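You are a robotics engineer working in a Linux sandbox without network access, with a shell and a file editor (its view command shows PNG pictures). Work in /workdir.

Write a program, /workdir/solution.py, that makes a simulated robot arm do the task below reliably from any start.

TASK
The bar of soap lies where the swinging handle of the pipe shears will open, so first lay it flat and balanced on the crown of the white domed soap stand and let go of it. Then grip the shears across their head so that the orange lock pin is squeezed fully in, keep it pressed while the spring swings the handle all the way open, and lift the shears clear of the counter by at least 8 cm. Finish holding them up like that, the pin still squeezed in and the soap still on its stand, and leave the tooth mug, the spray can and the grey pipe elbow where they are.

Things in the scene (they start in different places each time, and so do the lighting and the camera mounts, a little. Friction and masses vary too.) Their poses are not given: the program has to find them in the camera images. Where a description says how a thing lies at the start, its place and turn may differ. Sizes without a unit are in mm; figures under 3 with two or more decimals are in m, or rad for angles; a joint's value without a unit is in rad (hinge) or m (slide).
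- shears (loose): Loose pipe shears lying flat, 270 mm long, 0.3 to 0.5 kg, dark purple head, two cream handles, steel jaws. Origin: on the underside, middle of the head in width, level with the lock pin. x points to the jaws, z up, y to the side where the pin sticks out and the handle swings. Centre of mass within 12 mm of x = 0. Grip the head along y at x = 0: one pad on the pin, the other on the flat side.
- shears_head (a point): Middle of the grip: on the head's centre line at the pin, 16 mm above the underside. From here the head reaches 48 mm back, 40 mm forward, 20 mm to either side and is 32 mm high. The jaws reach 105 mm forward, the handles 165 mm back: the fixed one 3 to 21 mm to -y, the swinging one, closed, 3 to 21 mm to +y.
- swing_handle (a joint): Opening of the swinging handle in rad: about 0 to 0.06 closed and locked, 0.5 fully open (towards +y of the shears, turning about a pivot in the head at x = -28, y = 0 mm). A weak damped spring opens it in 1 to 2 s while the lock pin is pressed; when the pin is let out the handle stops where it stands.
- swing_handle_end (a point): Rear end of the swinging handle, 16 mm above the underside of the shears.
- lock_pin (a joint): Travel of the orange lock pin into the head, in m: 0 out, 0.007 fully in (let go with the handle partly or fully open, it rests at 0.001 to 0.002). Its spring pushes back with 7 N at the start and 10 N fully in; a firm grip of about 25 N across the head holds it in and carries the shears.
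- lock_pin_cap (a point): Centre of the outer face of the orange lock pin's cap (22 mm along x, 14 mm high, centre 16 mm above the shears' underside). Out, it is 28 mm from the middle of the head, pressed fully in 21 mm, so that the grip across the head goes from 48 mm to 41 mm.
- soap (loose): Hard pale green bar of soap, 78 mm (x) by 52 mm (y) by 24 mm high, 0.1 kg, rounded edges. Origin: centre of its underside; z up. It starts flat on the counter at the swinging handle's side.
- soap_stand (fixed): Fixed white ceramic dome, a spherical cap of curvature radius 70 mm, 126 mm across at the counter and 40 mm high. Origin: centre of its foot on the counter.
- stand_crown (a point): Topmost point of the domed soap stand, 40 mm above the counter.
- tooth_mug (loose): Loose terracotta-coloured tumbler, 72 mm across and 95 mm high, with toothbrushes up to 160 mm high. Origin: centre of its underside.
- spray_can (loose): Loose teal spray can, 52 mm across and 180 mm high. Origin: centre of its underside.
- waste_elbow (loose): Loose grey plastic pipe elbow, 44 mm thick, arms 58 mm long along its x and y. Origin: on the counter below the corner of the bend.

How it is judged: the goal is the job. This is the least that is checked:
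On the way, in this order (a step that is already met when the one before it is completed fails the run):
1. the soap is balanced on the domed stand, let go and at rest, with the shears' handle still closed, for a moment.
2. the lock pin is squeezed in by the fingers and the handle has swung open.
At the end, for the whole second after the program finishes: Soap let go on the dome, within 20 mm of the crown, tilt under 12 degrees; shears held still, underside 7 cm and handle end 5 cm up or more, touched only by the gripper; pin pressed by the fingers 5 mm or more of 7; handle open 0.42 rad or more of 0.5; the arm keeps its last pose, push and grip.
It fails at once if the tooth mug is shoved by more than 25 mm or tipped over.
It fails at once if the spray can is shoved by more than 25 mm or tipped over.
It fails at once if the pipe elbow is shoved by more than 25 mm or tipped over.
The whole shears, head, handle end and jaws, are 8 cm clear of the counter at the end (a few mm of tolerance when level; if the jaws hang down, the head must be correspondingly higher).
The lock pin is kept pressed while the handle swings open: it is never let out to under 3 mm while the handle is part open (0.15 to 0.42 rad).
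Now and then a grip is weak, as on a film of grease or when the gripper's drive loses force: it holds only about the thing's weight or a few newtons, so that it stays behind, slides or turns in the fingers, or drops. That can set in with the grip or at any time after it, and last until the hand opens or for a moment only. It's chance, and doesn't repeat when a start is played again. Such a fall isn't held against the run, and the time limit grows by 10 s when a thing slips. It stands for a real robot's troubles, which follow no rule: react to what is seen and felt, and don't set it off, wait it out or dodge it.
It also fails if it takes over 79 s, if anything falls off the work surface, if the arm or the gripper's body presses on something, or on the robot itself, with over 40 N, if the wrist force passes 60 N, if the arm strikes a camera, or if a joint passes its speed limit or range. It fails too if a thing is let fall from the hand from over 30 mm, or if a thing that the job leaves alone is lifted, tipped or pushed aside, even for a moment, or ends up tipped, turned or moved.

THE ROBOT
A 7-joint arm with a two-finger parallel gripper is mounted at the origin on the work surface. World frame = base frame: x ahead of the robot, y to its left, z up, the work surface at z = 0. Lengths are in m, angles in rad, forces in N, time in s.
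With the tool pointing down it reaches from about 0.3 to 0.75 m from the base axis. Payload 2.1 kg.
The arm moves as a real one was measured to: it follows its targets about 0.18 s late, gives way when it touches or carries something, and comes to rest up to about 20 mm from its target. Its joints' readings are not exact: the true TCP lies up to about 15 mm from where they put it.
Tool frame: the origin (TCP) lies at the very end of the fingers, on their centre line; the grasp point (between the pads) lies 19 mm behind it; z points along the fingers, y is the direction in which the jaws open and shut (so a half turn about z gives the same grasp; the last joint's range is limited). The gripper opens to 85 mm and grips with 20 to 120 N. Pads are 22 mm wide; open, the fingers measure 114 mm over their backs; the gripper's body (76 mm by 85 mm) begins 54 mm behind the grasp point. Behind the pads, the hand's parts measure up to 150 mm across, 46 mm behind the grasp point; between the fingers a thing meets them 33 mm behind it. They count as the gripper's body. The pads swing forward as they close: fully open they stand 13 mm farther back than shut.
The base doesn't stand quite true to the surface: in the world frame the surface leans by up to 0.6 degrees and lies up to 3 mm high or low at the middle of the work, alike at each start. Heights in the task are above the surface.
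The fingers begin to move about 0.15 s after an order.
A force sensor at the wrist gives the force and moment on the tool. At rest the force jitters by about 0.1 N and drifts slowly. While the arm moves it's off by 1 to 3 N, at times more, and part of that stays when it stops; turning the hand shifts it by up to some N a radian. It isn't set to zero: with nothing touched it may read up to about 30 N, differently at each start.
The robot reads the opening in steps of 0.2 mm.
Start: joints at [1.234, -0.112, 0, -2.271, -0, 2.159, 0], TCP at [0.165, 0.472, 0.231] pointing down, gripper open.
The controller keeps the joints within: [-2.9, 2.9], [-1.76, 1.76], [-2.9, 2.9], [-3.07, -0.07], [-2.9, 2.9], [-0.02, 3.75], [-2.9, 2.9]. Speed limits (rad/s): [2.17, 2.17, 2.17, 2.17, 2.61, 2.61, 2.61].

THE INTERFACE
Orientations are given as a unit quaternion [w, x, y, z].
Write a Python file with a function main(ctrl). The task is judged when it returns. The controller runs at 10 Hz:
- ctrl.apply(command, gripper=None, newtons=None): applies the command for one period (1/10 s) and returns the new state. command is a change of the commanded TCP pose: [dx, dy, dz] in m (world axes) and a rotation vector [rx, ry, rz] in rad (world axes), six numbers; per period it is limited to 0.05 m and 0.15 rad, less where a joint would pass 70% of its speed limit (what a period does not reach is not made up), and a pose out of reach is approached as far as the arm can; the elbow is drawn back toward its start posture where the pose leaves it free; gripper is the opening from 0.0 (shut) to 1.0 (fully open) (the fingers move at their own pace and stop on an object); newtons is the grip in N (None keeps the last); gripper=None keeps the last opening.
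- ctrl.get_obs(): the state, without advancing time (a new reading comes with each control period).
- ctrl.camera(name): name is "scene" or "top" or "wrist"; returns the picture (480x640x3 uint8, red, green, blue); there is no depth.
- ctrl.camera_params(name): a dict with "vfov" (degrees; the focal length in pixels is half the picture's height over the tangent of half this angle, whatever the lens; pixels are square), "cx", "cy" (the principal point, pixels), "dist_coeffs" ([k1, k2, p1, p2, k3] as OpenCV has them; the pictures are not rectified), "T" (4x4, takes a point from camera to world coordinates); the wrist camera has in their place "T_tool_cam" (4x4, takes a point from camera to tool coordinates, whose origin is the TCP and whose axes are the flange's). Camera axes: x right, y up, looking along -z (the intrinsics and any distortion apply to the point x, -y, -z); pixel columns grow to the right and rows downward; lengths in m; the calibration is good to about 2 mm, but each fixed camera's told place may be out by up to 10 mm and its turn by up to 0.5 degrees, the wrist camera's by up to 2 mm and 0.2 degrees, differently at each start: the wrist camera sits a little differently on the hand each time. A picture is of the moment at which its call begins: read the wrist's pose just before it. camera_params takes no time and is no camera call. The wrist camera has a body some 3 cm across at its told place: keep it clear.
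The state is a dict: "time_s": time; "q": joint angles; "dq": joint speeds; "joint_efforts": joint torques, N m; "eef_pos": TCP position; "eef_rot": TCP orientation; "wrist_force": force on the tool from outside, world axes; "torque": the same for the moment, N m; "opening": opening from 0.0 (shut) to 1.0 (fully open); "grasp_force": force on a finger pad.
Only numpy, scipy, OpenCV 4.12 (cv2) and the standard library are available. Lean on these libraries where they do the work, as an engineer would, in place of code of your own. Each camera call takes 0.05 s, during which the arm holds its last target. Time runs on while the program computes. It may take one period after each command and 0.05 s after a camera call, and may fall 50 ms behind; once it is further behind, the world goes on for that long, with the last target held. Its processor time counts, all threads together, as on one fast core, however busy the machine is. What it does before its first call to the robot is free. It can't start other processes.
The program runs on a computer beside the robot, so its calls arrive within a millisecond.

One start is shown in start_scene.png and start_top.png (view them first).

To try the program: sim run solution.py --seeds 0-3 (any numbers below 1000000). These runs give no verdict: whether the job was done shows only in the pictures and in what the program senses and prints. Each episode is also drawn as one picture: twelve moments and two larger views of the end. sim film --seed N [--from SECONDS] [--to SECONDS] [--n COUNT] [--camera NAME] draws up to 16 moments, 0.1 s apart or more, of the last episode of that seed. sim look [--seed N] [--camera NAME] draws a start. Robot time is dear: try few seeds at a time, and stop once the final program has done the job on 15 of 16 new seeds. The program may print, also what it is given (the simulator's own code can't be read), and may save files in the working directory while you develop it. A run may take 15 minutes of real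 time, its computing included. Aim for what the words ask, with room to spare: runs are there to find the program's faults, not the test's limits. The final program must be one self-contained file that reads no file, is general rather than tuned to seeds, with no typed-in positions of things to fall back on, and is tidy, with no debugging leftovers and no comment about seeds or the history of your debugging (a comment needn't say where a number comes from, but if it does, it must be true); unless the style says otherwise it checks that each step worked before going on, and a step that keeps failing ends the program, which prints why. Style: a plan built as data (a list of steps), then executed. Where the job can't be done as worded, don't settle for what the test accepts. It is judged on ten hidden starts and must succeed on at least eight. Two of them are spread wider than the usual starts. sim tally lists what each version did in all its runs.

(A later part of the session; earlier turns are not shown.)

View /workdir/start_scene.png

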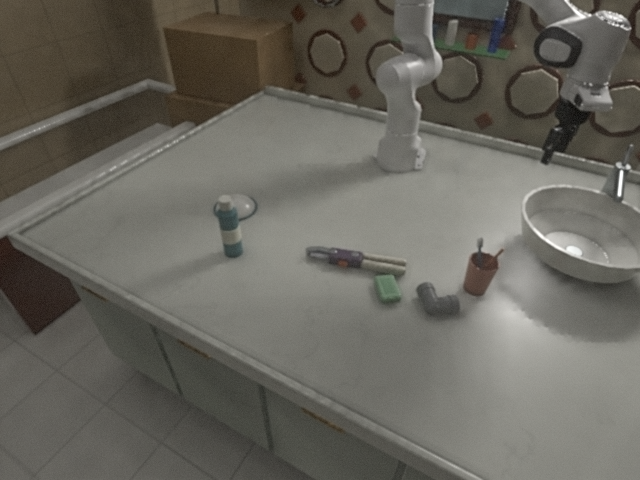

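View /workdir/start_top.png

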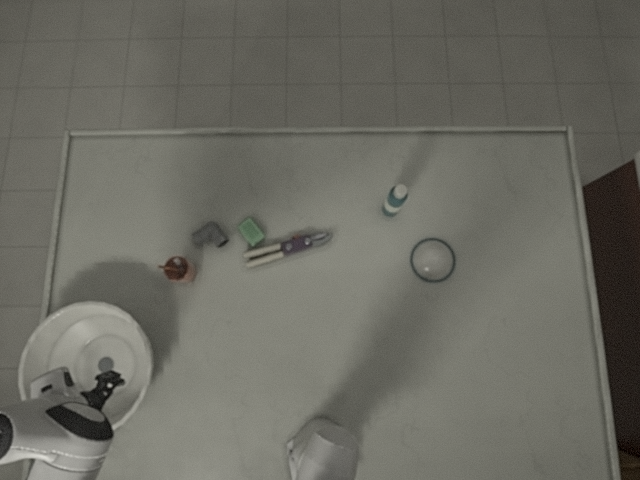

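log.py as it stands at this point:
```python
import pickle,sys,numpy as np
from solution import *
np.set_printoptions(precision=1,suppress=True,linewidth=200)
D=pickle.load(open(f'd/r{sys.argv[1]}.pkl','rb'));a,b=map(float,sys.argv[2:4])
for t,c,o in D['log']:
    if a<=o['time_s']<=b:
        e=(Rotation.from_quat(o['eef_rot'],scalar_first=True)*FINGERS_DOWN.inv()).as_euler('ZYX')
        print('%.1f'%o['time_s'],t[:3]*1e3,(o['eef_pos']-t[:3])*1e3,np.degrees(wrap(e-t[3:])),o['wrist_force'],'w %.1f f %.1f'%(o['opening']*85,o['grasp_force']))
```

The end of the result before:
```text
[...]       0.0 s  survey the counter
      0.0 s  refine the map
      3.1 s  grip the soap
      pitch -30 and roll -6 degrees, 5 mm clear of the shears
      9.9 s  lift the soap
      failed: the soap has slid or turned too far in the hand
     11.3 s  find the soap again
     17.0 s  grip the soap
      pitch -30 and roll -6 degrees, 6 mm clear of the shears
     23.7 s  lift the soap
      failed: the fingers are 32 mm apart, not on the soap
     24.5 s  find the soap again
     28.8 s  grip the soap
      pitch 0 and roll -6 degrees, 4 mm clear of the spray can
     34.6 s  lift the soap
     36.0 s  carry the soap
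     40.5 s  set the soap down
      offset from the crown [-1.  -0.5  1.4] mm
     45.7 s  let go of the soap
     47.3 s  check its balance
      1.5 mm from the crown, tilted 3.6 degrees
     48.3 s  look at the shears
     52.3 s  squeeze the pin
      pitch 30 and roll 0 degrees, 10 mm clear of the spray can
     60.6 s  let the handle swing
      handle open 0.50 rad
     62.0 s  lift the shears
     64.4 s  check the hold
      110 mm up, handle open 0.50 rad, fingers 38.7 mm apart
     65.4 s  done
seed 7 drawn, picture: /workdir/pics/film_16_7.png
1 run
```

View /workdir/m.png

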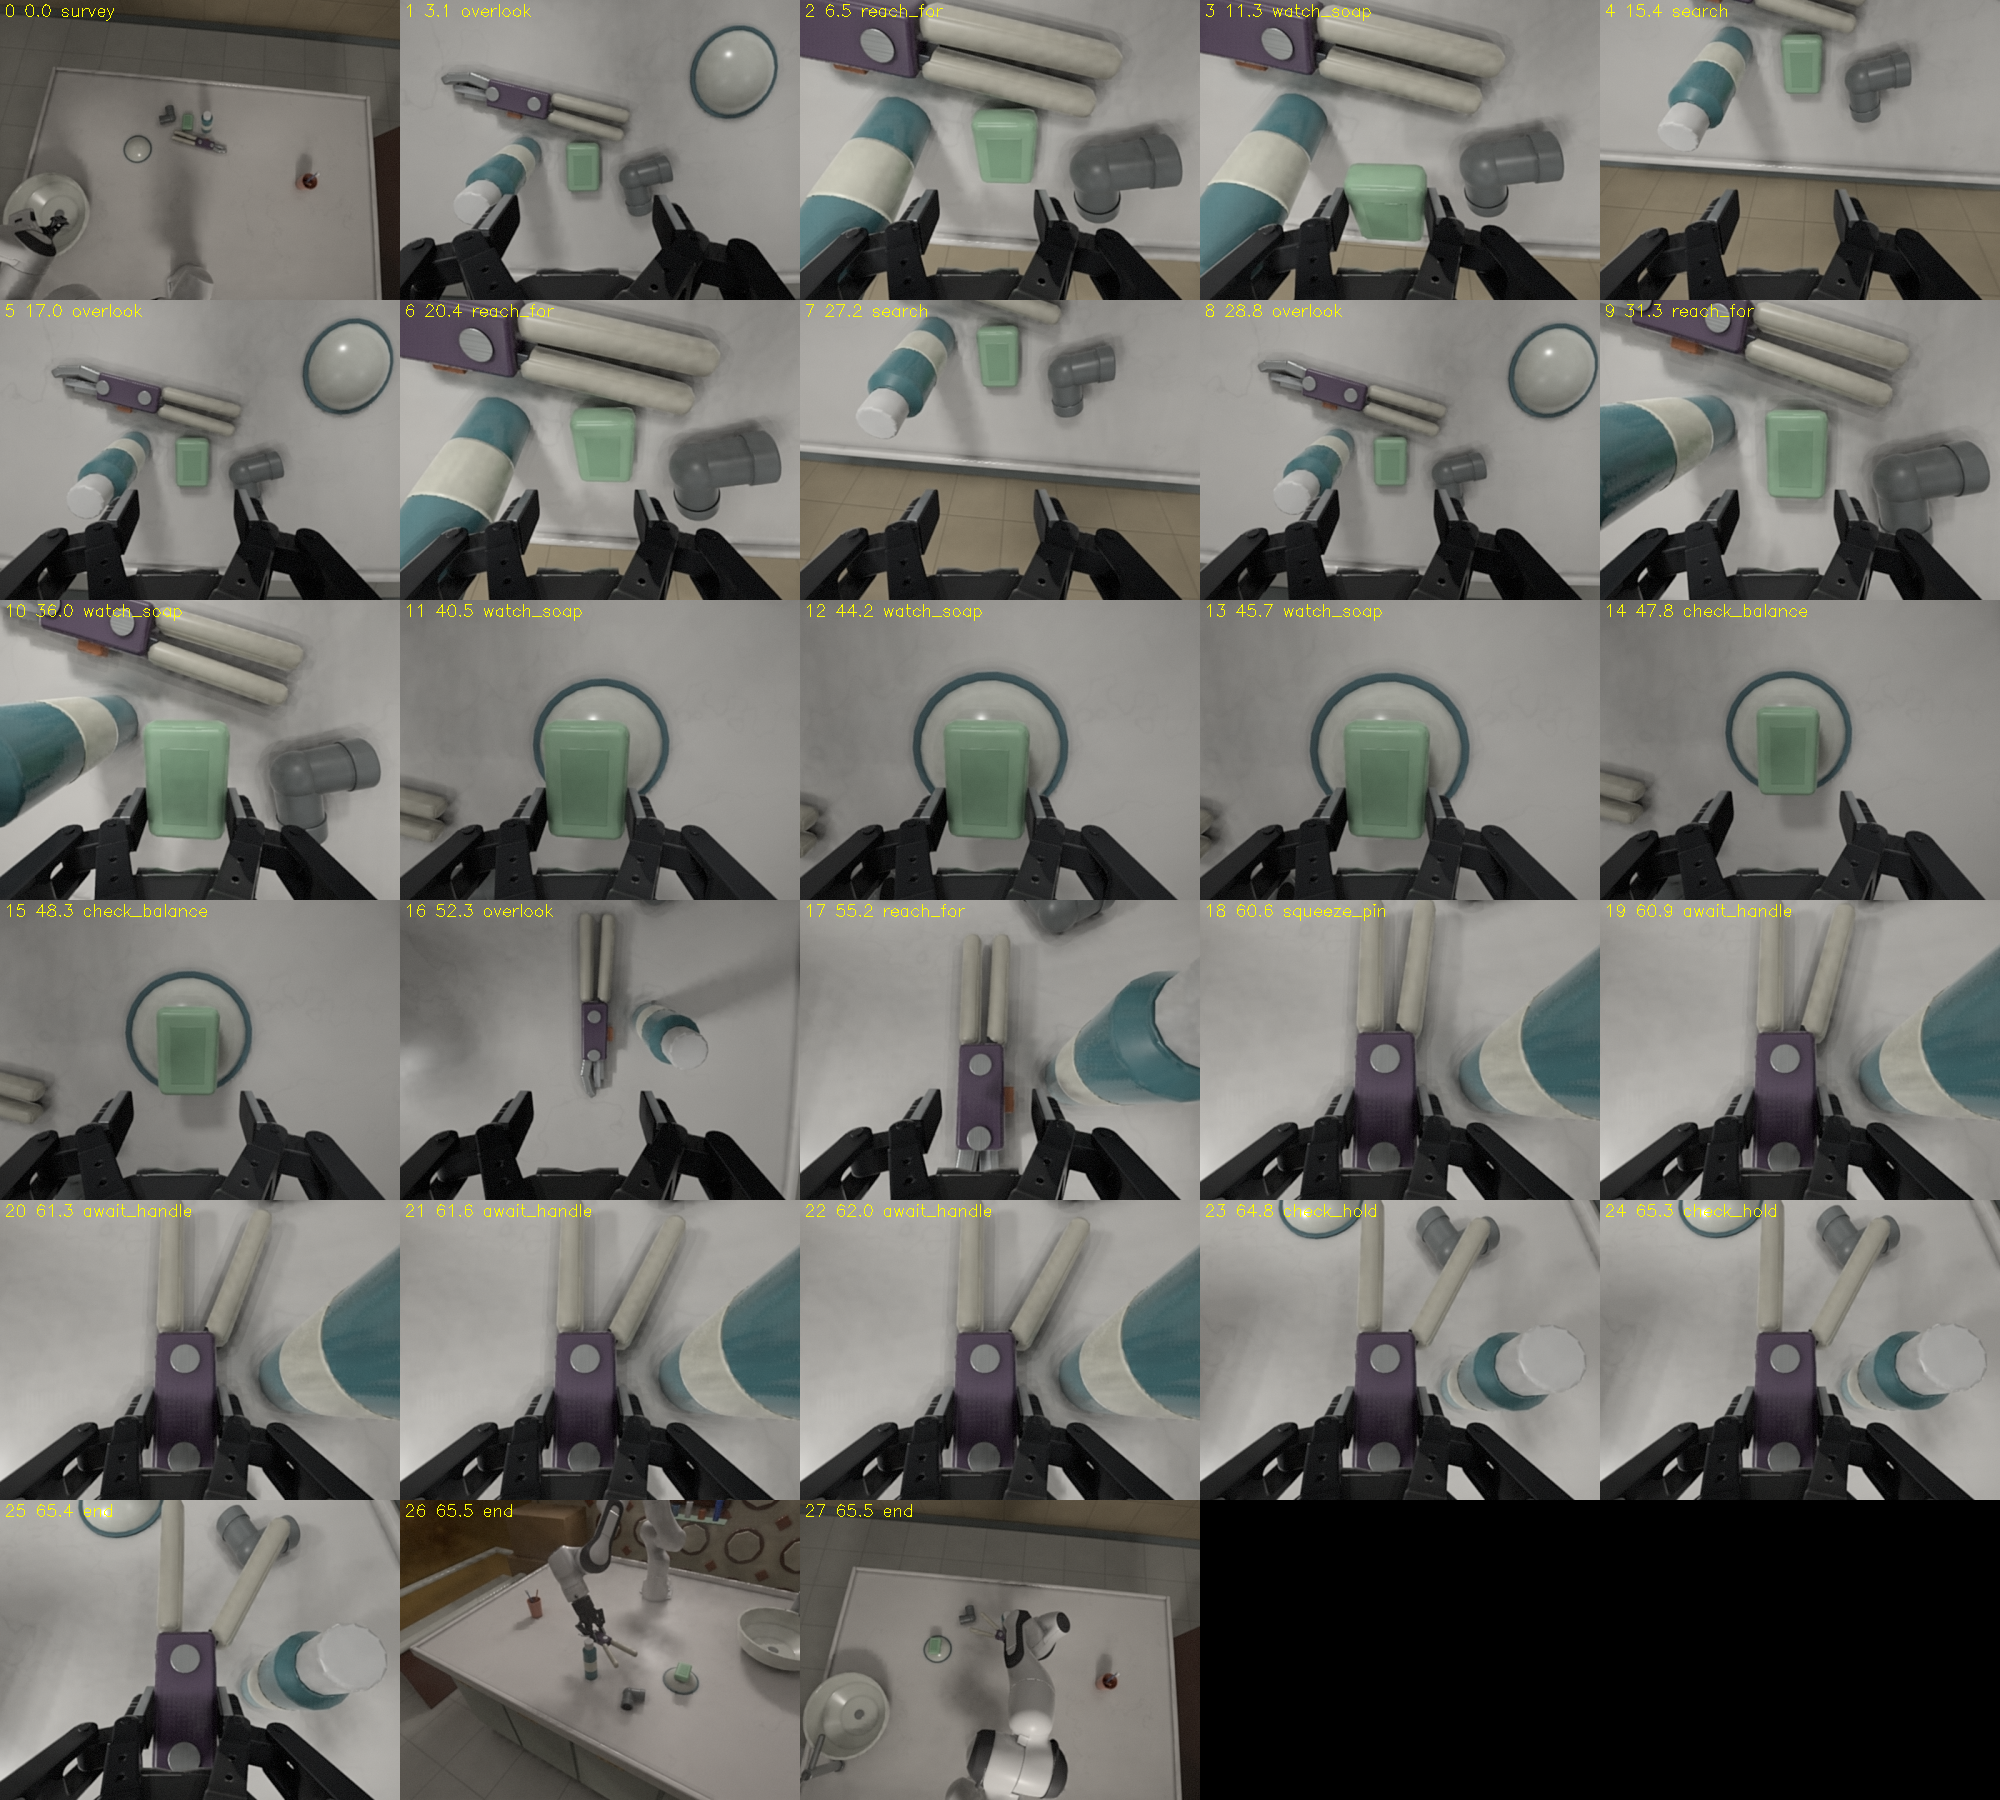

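```bash
cd /workdir; python3 log.py 7 40.4 45.8; echo;  python3 log.py 7 54.8 60.6
```

```text
40.4 [580.  302.1  91.3] [-0.6 -4.4 -1.6] [-0.1  0.3 -0.1] [ 1.6 -9.2 -0.2] w 51.3 f 36.5
40.5 [580.  302.1  91.3] [-0.5 -4.4 -1.6] [-0.1  0.2 -0.1] [ 2.1 -9.1 -0.1] w 51.3 f 36.5
40.7 [580.1 302.2  90.7] [-0.3 -4.9 -0.9] [-0.1  0.2 -0.2] [ 1.8 -9.1 -0. ] w 51.3 f 36.5
40.8 [580.3 302.7  88.9] [-0.1 -4.9  1.1] [-0.1  0.1 -0.1] [ 2.  -9.2 -0.2] w 51.3 f 36.5
40.9 [580.7 303.3  86.2] [ 0.5 -4.   4.2] [-0.  -0.2  0. ] [ 2.2 -9.2 -0.7] w 51.3 f 36.5
41.0 [581.2 304.1  82.9] [ 1.6 -2.2  9. ] [ 0.  -0.6  0.2] [ 2.  -9.1 -0.5] w 51.3 f 36.5
41.1 [581.7 305.   79.2] [ 1.8 -0.7 14. ] [ 0.1 -0.9  0.3] [ 2. -9. -0.] w 51.3 f 36.5
41.2 [582.2 305.9  75.4] [ 0.5 -0.6 17.1] [ 0.1 -0.8  0.2] [ 1.7 -9.2  0.7] w 51.3 f 36.5
41.3 [582.8 306.8  71.8] [-1.  -1.4 17.2] [ 0.1 -0.6  0.1] [ 2.1 -9.   1.1] w 51.3 f 36.5
41.4 [583.2 307.6  68.5] [-1.8 -2.5 14.3] [ 0.1 -0.4  0. ] [ 1.8 -9.4  0.6] w 51.3 f 36.5
41.5 [583.6 308.3  65.8] [-1.8 -3.1  9.7] [ 0.1 -0.3 -0. ] [ 2.5 -9.2 -0.7] w 51.3 f 36.5
41.6 [583.9 308.7  64. ] [-1.  -3.   5.3] [ 0.1 -0.2 -0. ] [ 1.4 -9.4 -0.6] w 51.3 f 36.5
41.7 [584.  308.8  63.4] [-0.2 -2.   1.9] [ 0.1 -0.2 -0.1] [ 1.9 -9.1 -0.2] w 51.3 f 36.5
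41.8 [584.  308.8  63.4] [ 0.6 -0.6  0.4] [ 0.1 -0.2 -0.1] [ 2.3 -9.1 -0.9] w 51.3 f 36.5
41.9 [584.  308.8  63.4] [1.1 0.7 0.8] [ 0.1 -0.2 -0. ] [ 1.9 -9.1 -0.3] w 51.3 f 36.5
42.0 [584.  308.8  63.4] [1.4 1.5 1.4] [ 0.1 -0.3  0. ] [ 2.  -9.1 -0.4] w 51.3 f 36.5
42.1 [584.  308.8  63.4] [1.5 1.5 1.5] [ 0.1 -0.3  0. ] [ 1.9 -9.2 -0.3] w 51.3 f 36.5
42.2 [584.  308.8  63.4] [1.8 0.9 1.4] [ 0.  -0.3 -0. ] [ 1.8 -9.5 -0.1] w 51.3 f 36.5
42.3 [584.  308.8  63.4] [1.9 0.3 1. ] [-0.1 -0.3  0. ] [ 1.9 -9.4 -0. ] w 51.3 f 36.5
42.4 [584.  308.8  63.4] [ 1.7 -0.   0.2] [-0.2 -0.2  0. ] [ 2.  -9.4  0.1] w 51.3 f 36.5
42.5 [584.  308.8  63.4] [ 1.3 -0.1 -0.7] [-0.2 -0.1  0. ] [ 1.8 -8.9 -0.2] w 51.3 f 36.5
42.6 [584.  308.8  63.4] [ 1.  -0.1 -1.3] [-0.2 -0.1  0. ] [ 1.7 -9.  -0.2] w 51.3 f 36.5
42.7 [584.  308.8  63.4] [ 0.9  0.1 -1.3] [-0.2 -0.1  0. ] [ 2.  -9.   0.2] w 51.3 f 36.5
42.8 [584.  308.8  63.4] [ 0.7  0.5 -1.3] [-0.2 -0.1  0. ] [ 1.8 -8.9 -0.2] w 51.3 f 36.5
42.9 [584.  308.8  63.4] [ 0.5  0.9 -1.3] [-0.1 -0.1  0. ] [ 1.6 -9.6  0.1] w 51.3 f 36.5
43.0 [584.  308.8  63.4] [ 0.4  1.1 -1.3] [-0.1 -0.1  0. ] [ 1.8 -9.2 -0.3] w 51.3 f 36.5
43.1 [584.  308.8  63.4] [ 0.3  1.1 -1.3] [-0.1 -0.1  0. ] [ 1.9 -9.1 -0. ] w 51.3 f 36.5
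43.2 [584.  308.8  63.4] [ 0.4  1.1 -1.3] [-0.1 -0.1  0. ] [ 2.  -9.1  0.1] w 51.3 f 36.5
43.3 [584.  308.8  63.4] [ 0.4  0.9 -1.4] [-0.1 -0.   0. ] [ 2.  -9.2 -0. ] w 51.3 f 36.5
43.4 [584.  308.8  63.4] [ 0.2  0.3 -1.5] [-0.2  0.  -0. ] [ 1.7 -9.  -0.4] w 51.3 f 36.5
43.5 [584.  308.8  63.4] [-0.1 -0.3 -1.7] [-0.2  0.1 -0.1] [ 2.  -9.2 -0.3] w 51.3 f 36.5
43.6 [584.  308.8  63.4] [-0.3 -0.6 -1.8] [-0.2  0.2 -0.1] [ 2.  -9.3 -0.3] w 51.3 f 36.5
43.7 [584.  308.8  63.4] [-0.3 -0.6 -1.8] [-0.2  0.2 -0.1] [ 1.7 -8.8 -0.4] w 51.3 f 36.5
43.8 [584.  308.8  63.4] [-0.3 -0.6 -1.8] [-0.2  0.2 -0.1] [ 2.  -9.  -0.2] w 51.3 f 36.5
43.9 [584.  308.8  63.4] [-0.3 -0.6 -1.8] [-0.2  0.2 -0.1] [ 1.6 -9.  -0.5] w 51.3 f 36.5
44.0 [584.  308.8  63.4] [-0.3 -0.6 -1.8] [-0.2  0.2 -0.1] [ 1.6 -9.  -0.6] w 51.3 f 36.5
44.1 [584.  308.8  63.4] [-0.3 -0.6 -1.8] [-0.2  0.2 -0.1] [ 1.9 -8.8 -0.4] w 51.3 f 36.5
44.2 [584.  308.8  63.4] [-0.3 -0.6 -1.8] [-0.2  0.2 -0.1] [ 1.9 -9.1 -0.6] w 51.3 f 36.5
44.3 [584.  308.8  63.2] [-0.3 -0.6 -1.6] [-0.2  0.2 -0.1] [ 1.7 -9.  -0.5] w 51.3 f 36.5
44.4 [583.9 308.9  62.9] [-0.3 -0.6 -1.3] [-0.2  0.2 -0.1] [ 1.7 -8.8 -0.4] w 51.3 f 36.5
44.5 [583.9 308.9  62.3] [-0.3 -0.6 -0.7] [-0.1  0.2 -0.1] [ 1.9 -9.2 -0.1] w 51.3 f 36.5
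44.6 [583.9 308.9  61.5] [-0.3 -0.6  0.1] [-0.1  0.2 -0.1] [ 2.1 -8.9 -0.2] w 51.3 f 36.5
44.7 [583.9 308.9  60.5] [-0.3 -0.7  1. ] [ 0.   0.2 -0.1] [ 1.7 -9.1 -0.4] w 51.3 f 36.5
44.8 [583.9 308.9  59.5] [-0.8 -0.9  1.6] [ 0.   0.3 -0.2] [ 2.1 -8.8 -0.1] w 51.3 f 36.5
44.9 [583.8 308.9  58.3] [-1.8 -1.3  1.8] [ 0.   0.4 -0.2] [ 1.6 -9.1 -0.2] w 51.3 f 36.5
45.0 [583.8 308.9  57.1] [-2.7 -1.7  2.3] [ 0.   0.5 -0.2] [ 1.7 -9.3 -0.2] w 51.3 f 36.5
45.1 [583.8 308.9  55.8] [-3.1 -1.6  3. ] [ 0.   0.5 -0.2] [ 1.9 -9.1 -0.3] w 51.3 f 36.5
45.2 [583.8 309.   54.5] [-2.7 -1.1  3.6] [ 0.1  0.4 -0.2] [ 2.  -9.4 -0.1] w 51.3 f 36.5
45.3 [583.7 309.   53.2] [-2.1 -0.5  3.7] [ 0.1  0.3 -0.1] [ 2.  -9.   0.1] w 51.3 f 36.5
45.4 [583.7 309.   51.9] [-1.5 -0.3  4. ] [ 0.1  0.2 -0. ] [ 1.3 -9.6  3.3] w 51.3 f 36.7
45.5 [582.2 308.7  55.9] [0.3 0.1 0.1] [-0.  -0.1  0. ] [ 1.5 -9.3  2.6] w 51.3 f 36.7
45.6 [582.2 308.7  55.9] [0.3 0.1 0.1] [-0.  -0.1  0. ] [ 1.3 -9.5  2.5] w 51.3 f 36.7
45.7 [582.2 308.7  55.9] [0.3 0.1 0.1] [-0.  -0.1  0. ] [ 1.4 -9.3  2.6] w 51.3 f 36.7

54.8 [621.6 -19.8  69.1] [-0.3 -0.1 14.6] [ 0.  -0.1 -0.1] [ 0.6 -9.7 -0.9] w 60.1 f 0.0
54.9 [621.6 -19.8  67.3] [-0.8 -0.   7.6] [ 0.  -0.1 -0.1] [-0.9 -9.8 -0.8] w 60.1 f 0.0
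55.0 [621.6 -19.8  67.3] [-1.1  0.2  1.8] [-0.  -0.  -0.2] [ -0.6 -10.1  -0.8] w 60.1 f 0.0
55.1 [621.6 -19.8  67.3] [-0.8  0.6 -0.1] [-0.1  0.  -0.2] [-0.3 -9.6 -0.8] w 60.1 f 0.0
55.2 [621.6 -19.8  67.3] [-0.   0.9  0.3] [-0.1  0.2 -0. ] [-0.5 -9.6 -0.1] w 60.1 f 0.0
55.4 [621.4 -19.6  66.6] [1.  0.8 1.7] [-0.1  0.3  0.2] [-0.6 -9.7 -0.3] w 60.1 f 0.0
55.5 [621.1 -19.1  64.8] [1.5 0.6 3.8] [-0.1  0.4  0.2] [-0.5 -9.3 -0.3] w 60.1 f 0.0
55.6 [620.7 -18.4  62.2] [2.3 0.9 6.6] [0.  0.6 0.2] [-0.7 -9.2 -0.1] w 60.1 f 0.0
55.7 [620.2 -17.6  59.3] [3.2 1.9 8.8] [0.2 0.6 0.3] [-0.3 -9.9  0.2] w 60.1 f 0.0
55.8 [619.6 -16.8  56.4] [3.7 3.4 9.4] [0.3 0.6 0.3] [-0.3 -9.9 -0.2] w 60.1 f 0.0
55.9 [619.2 -16.1  53.8] [3.5 4.3 8.1] [0.3 0.5 0.3] [ -0.2 -10.1   0.2] w 60.1 f 0.0
56.0 [618.9 -15.6  52. ] [2.8 4.3 5.6] [0.1 0.4 0.2] [-0.4 -8.8  0.5] w 60.1 f 0.0
56.1 [618.7 -15.4  51.3] [1.8 3.4 2.6] [-0.   0.4  0.1] [-0.9 -9.  -0.5] w 60.1 f 0.0
56.2 [618.7 -15.4  50.9] [1.  1.8 0.9] [-0.1  0.3 -0. ] [-1.  -9.2 -0.2] w 60.1 f 0.0
56.3 [618.7 -15.4  49.6] [ 0.6 -0.3  1.4] [-0.1  0.2  0. ] [-0.7 -9.3 -0.2] w 60.1 f 0.0
56.4 [618.7 -15.4  47.8] [ 0.7 -1.8  3.4] [-0.1  0.1  0.1] [-0.5 -9.5 -0. ] w 60.1 f 0.0
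56.5 [618.7 -15.4  45.3] [ 1.3 -1.6  6. ] [0.  0.2 0.2] [-0.8 -9.9 -0.3] w 60.1 f 0.0
56.6 [618.7 -15.4  42.5] [2.1 0.2 8.3] [0.1 0.2 0.4] [ -0.7 -10.    0.1] w 60.1 f 0.0
56.7 [618.7 -15.4  39.3] [2.7 2.  9.7] [0.3 0.2 0.5] [-0.5 -9.7  0.3] w 60.1 f 0.0
56.8 [618.7 -15.4  36. ] [ 3.   2.6 10.2] [0.3 0.1 0.6] [-0.3 -9.6 -0.1] w 60.1 f 0.0
56.9 [618.7 -15.4  32.6] [ 2.9  1.6 10.2] [ 0.2 -0.1  0.6] [-0.3 -9.1  0. ] w 60.1 f 0.0
57.0 [618.7 -15.4  29.3] [ 2.6 -0.4 10.3] [ 0.2 -0.1  0.7] [ 0.1 -9.7 -0.3] w 60.1 f 0.0
57.1 [618.7 -15.4  26.1] [ 2.1 -2.7 10.4] [ 0.1 -0.2  0.7] [-0.8 -9.8  0. ] w 60.1 f 0.0
57.2 [618.7 -15.4  23.3] [ 1.2 -4.  10. ] [-0.  -0.1  0.6] [ -0.9 -10.    0.1] w 60.1 f 0.0
57.3 [618.7 -15.4  20.8] [ 0.3 -3.9  8.8] [-0.1 -0.1  0.4] [ -0.6 -10.    0.2] w 60.1 f 0.0
57.4 [618.7 -15.4  18.9] [-0.5 -2.3  6.9] [-0.  -0.1  0.3] [-0.4 -9.9 -0.4] w 60.1 f 0.0
57.5 [618.7 -15.4  17.7] [-0.6 -0.   4.8] [ 0.1 -0.1  0.2] [-0.7 -9.2 -0.1] w 60.1 f 0.0
57.6 [618.7 -15.4  17.3] [-0.2  2.   2.8] [ 0.3 -0.1  0.2] [-1.  -9.2  0. ] w 60.1 f 0.0
57.7 [618.7 -15.4  17.3] [0.3 2.6 1.5] [ 0.3 -0.1  0.2] [-0.5 -9.1 -0.3] w 60.1 f 0.0
57.8 [618.7 -15.4  17.3] [0.5 1.5 1. ] [ 0.3 -0.1  0.2] [-0.8 -9.4 -0.3] w 60.1 f 0.0
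57.9 [618.7 -15.4  17.3] [ 0.5 -0.8  0.9] [ 0.2 -0.1  0.2] [-0.6 -9.5 -0.4] w 60.1 f 0.0
58.0 [618.7 -15.4  17.3] [ 0.4 -3.2  0.9] [ 0.  -0.1  0.2] [-0.7 -9.6  0. ] w 60.1 f 0.0
58.1 [618.7 -15.4  17.3] [ 0.2 -4.   0.8] [-0.  -0.   0.2] [-0.7 -9.7 -0.3] w 60.1 f 0.0
58.2 [618.7 -15.4  17.3] [ 0.1 -2.8  0.7] [0.1 0.  0.2] [ -1.  -10.   -0.3] w 60.1 f 0.0
58.3 [618.7 -15.4  17.3] [-0.   0.1  0.5] [0.4 0.1 0.2] [-0.8 -9.2 -0.4] w 60.1 f 0.0
58.4 [618.7 -15.4  17.3] [-0.1  2.8  0.5] [0.7 0.2 0.2] [-0.4 -9.4 -0.4] w 60.1 f 0.0
58.5 [618.7 -15.4  17.3] [-0.1  3.5  0.4] [0.8 0.2 0.2] [-0.8 -9.4  0.2] w 60.1 f 0.0
58.6 [618.7 -15.4  17.3] [0.1 2.3 0.3] [0.7 0.2 0.3] [-0.5 -9.5 -0.3] w 60.1 f 0.0
58.7 [618.7 -15.4  17.3] [ 0.2 -0.2  0.2] [0.6 0.1 0.3] [ -0.2 -10.1  -0.4] w 60.1 f 0.0
58.8 [618.7 -15.4  17.3] [ 0.1 -2.8 -0. ] [0.3 0.  0.3] [-0.4 -9.4 -0.2] w 60.1 f 0.0
58.9 [618.7 -15.4  17.3] [-0.2 -4.4 -0.3] [-0.  -0.   0.2] [-0.7 -9.5 -0. ] w 60.1 f 0.0
59.0 [618.7 -15.4  17.3] [-0.3 -4.3 -0.5] [-0.3 -0.1 -0. ] [-0.6 -9.5  0.1] w 60.1 f 0.0
59.1 [618.7 -15.4  17.3] [-0.3 -2.8 -0.3] [-0.4 -0.  -0.2] [-0.4 -9.3  0.2] w 60.1 f 0.0
59.2 [618.7 -15.4  17.3] [ 0.  -0.8 -0. ] [-0.4  0.  -0.2] [-0.7 -9.5 -0.3] w 60.1 f 0.0
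59.3 [618.7 -15.4  17.3] [0.5 0.8 0.3] [-0.2  0.  -0.1] [-0.8 -9.8  0.1] w 60.1 f 0.0
59.4 [618.7 -15.4  17.3] [0.9 1.5 0.4] [-0. -0.  0.] [-0.7 -9.5  0.1] w 60.1 f 0.0
59.5 [618.7 -15.4  17.3] [0.9 1.3 0.3] [ 0.1 -0.1  0.1] [-0.9 -9.2 -0.1] w 60.1 f 0.0
59.6 [618.7 -15.4  17.3] [0.7 0.3 0.1] [ 0.  -0.1  0. ] [-0.6 -9.5  0.1] w 60.1 f 0.0
59.7 [618.7 -15.4  17.3] [ 0.4 -1.3 -0.3] [-0.1 -0.1 -0. ] [-0.6 -9.   0.1] w 60.1 f 0.0
59.8 [618.7 -15.4  17.3] [ 0.2 -2.2 -0.5] [-0.2 -0.  -0. ] [-0.5 -9.8 -0.4] w 60.1 f 0.0
59.9 [618.7 -15.4  17.3] [ 0.1 -2.1 -0.6] [-0.2  0.  -0. ] [-0.9 -9.7  0.2] w 60.1 f 0.0
60.0 [618.7 -15.4  17.3] [ 0.2 -0.9 -0.3] [-0.1  0.1 -0. ] [-0.2 -9.2  0. ] w 60.1 f 0.0
60.1 [618.7 -15.4  17.3] [0.4 1.  0. ] [0.2 0.1 0. ] [-0.3 -9.6 -0.3] w 60.1 f 0.0
60.2 [618.7 -15.4  17.3] [0.6 2.3 0.2] [0.3 0.2 0.1] [-0.6 -9.9  0.1] w 60.1 f 0.0
60.3 [618.7 -15.4  17.3] [0.7 2.7 0.3] [0.4 0.1 0.1] [-0.6 -9.6 -0.4] w 54.1 f 0.0
60.4 [618.7 -15.4  17.3] [1.5 2.7 1.4] [0.5 0.1 0.3] [ -4.9 -12.8  20. ] w 39.8 f 42.4
60.5 [618.7 -15.4  17.3] [2.5 1.8 2.5] [0.6 0.  0.5] [ -1.2 -10.    0.1] w 38.7 f 74.4
60.6 [618.7 -15.4  17.3] [2.5 1.7 2.4] [0.6 0.1 0.5] [-0.7 -9.9  0.7] w 38.7 f 74.3
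```

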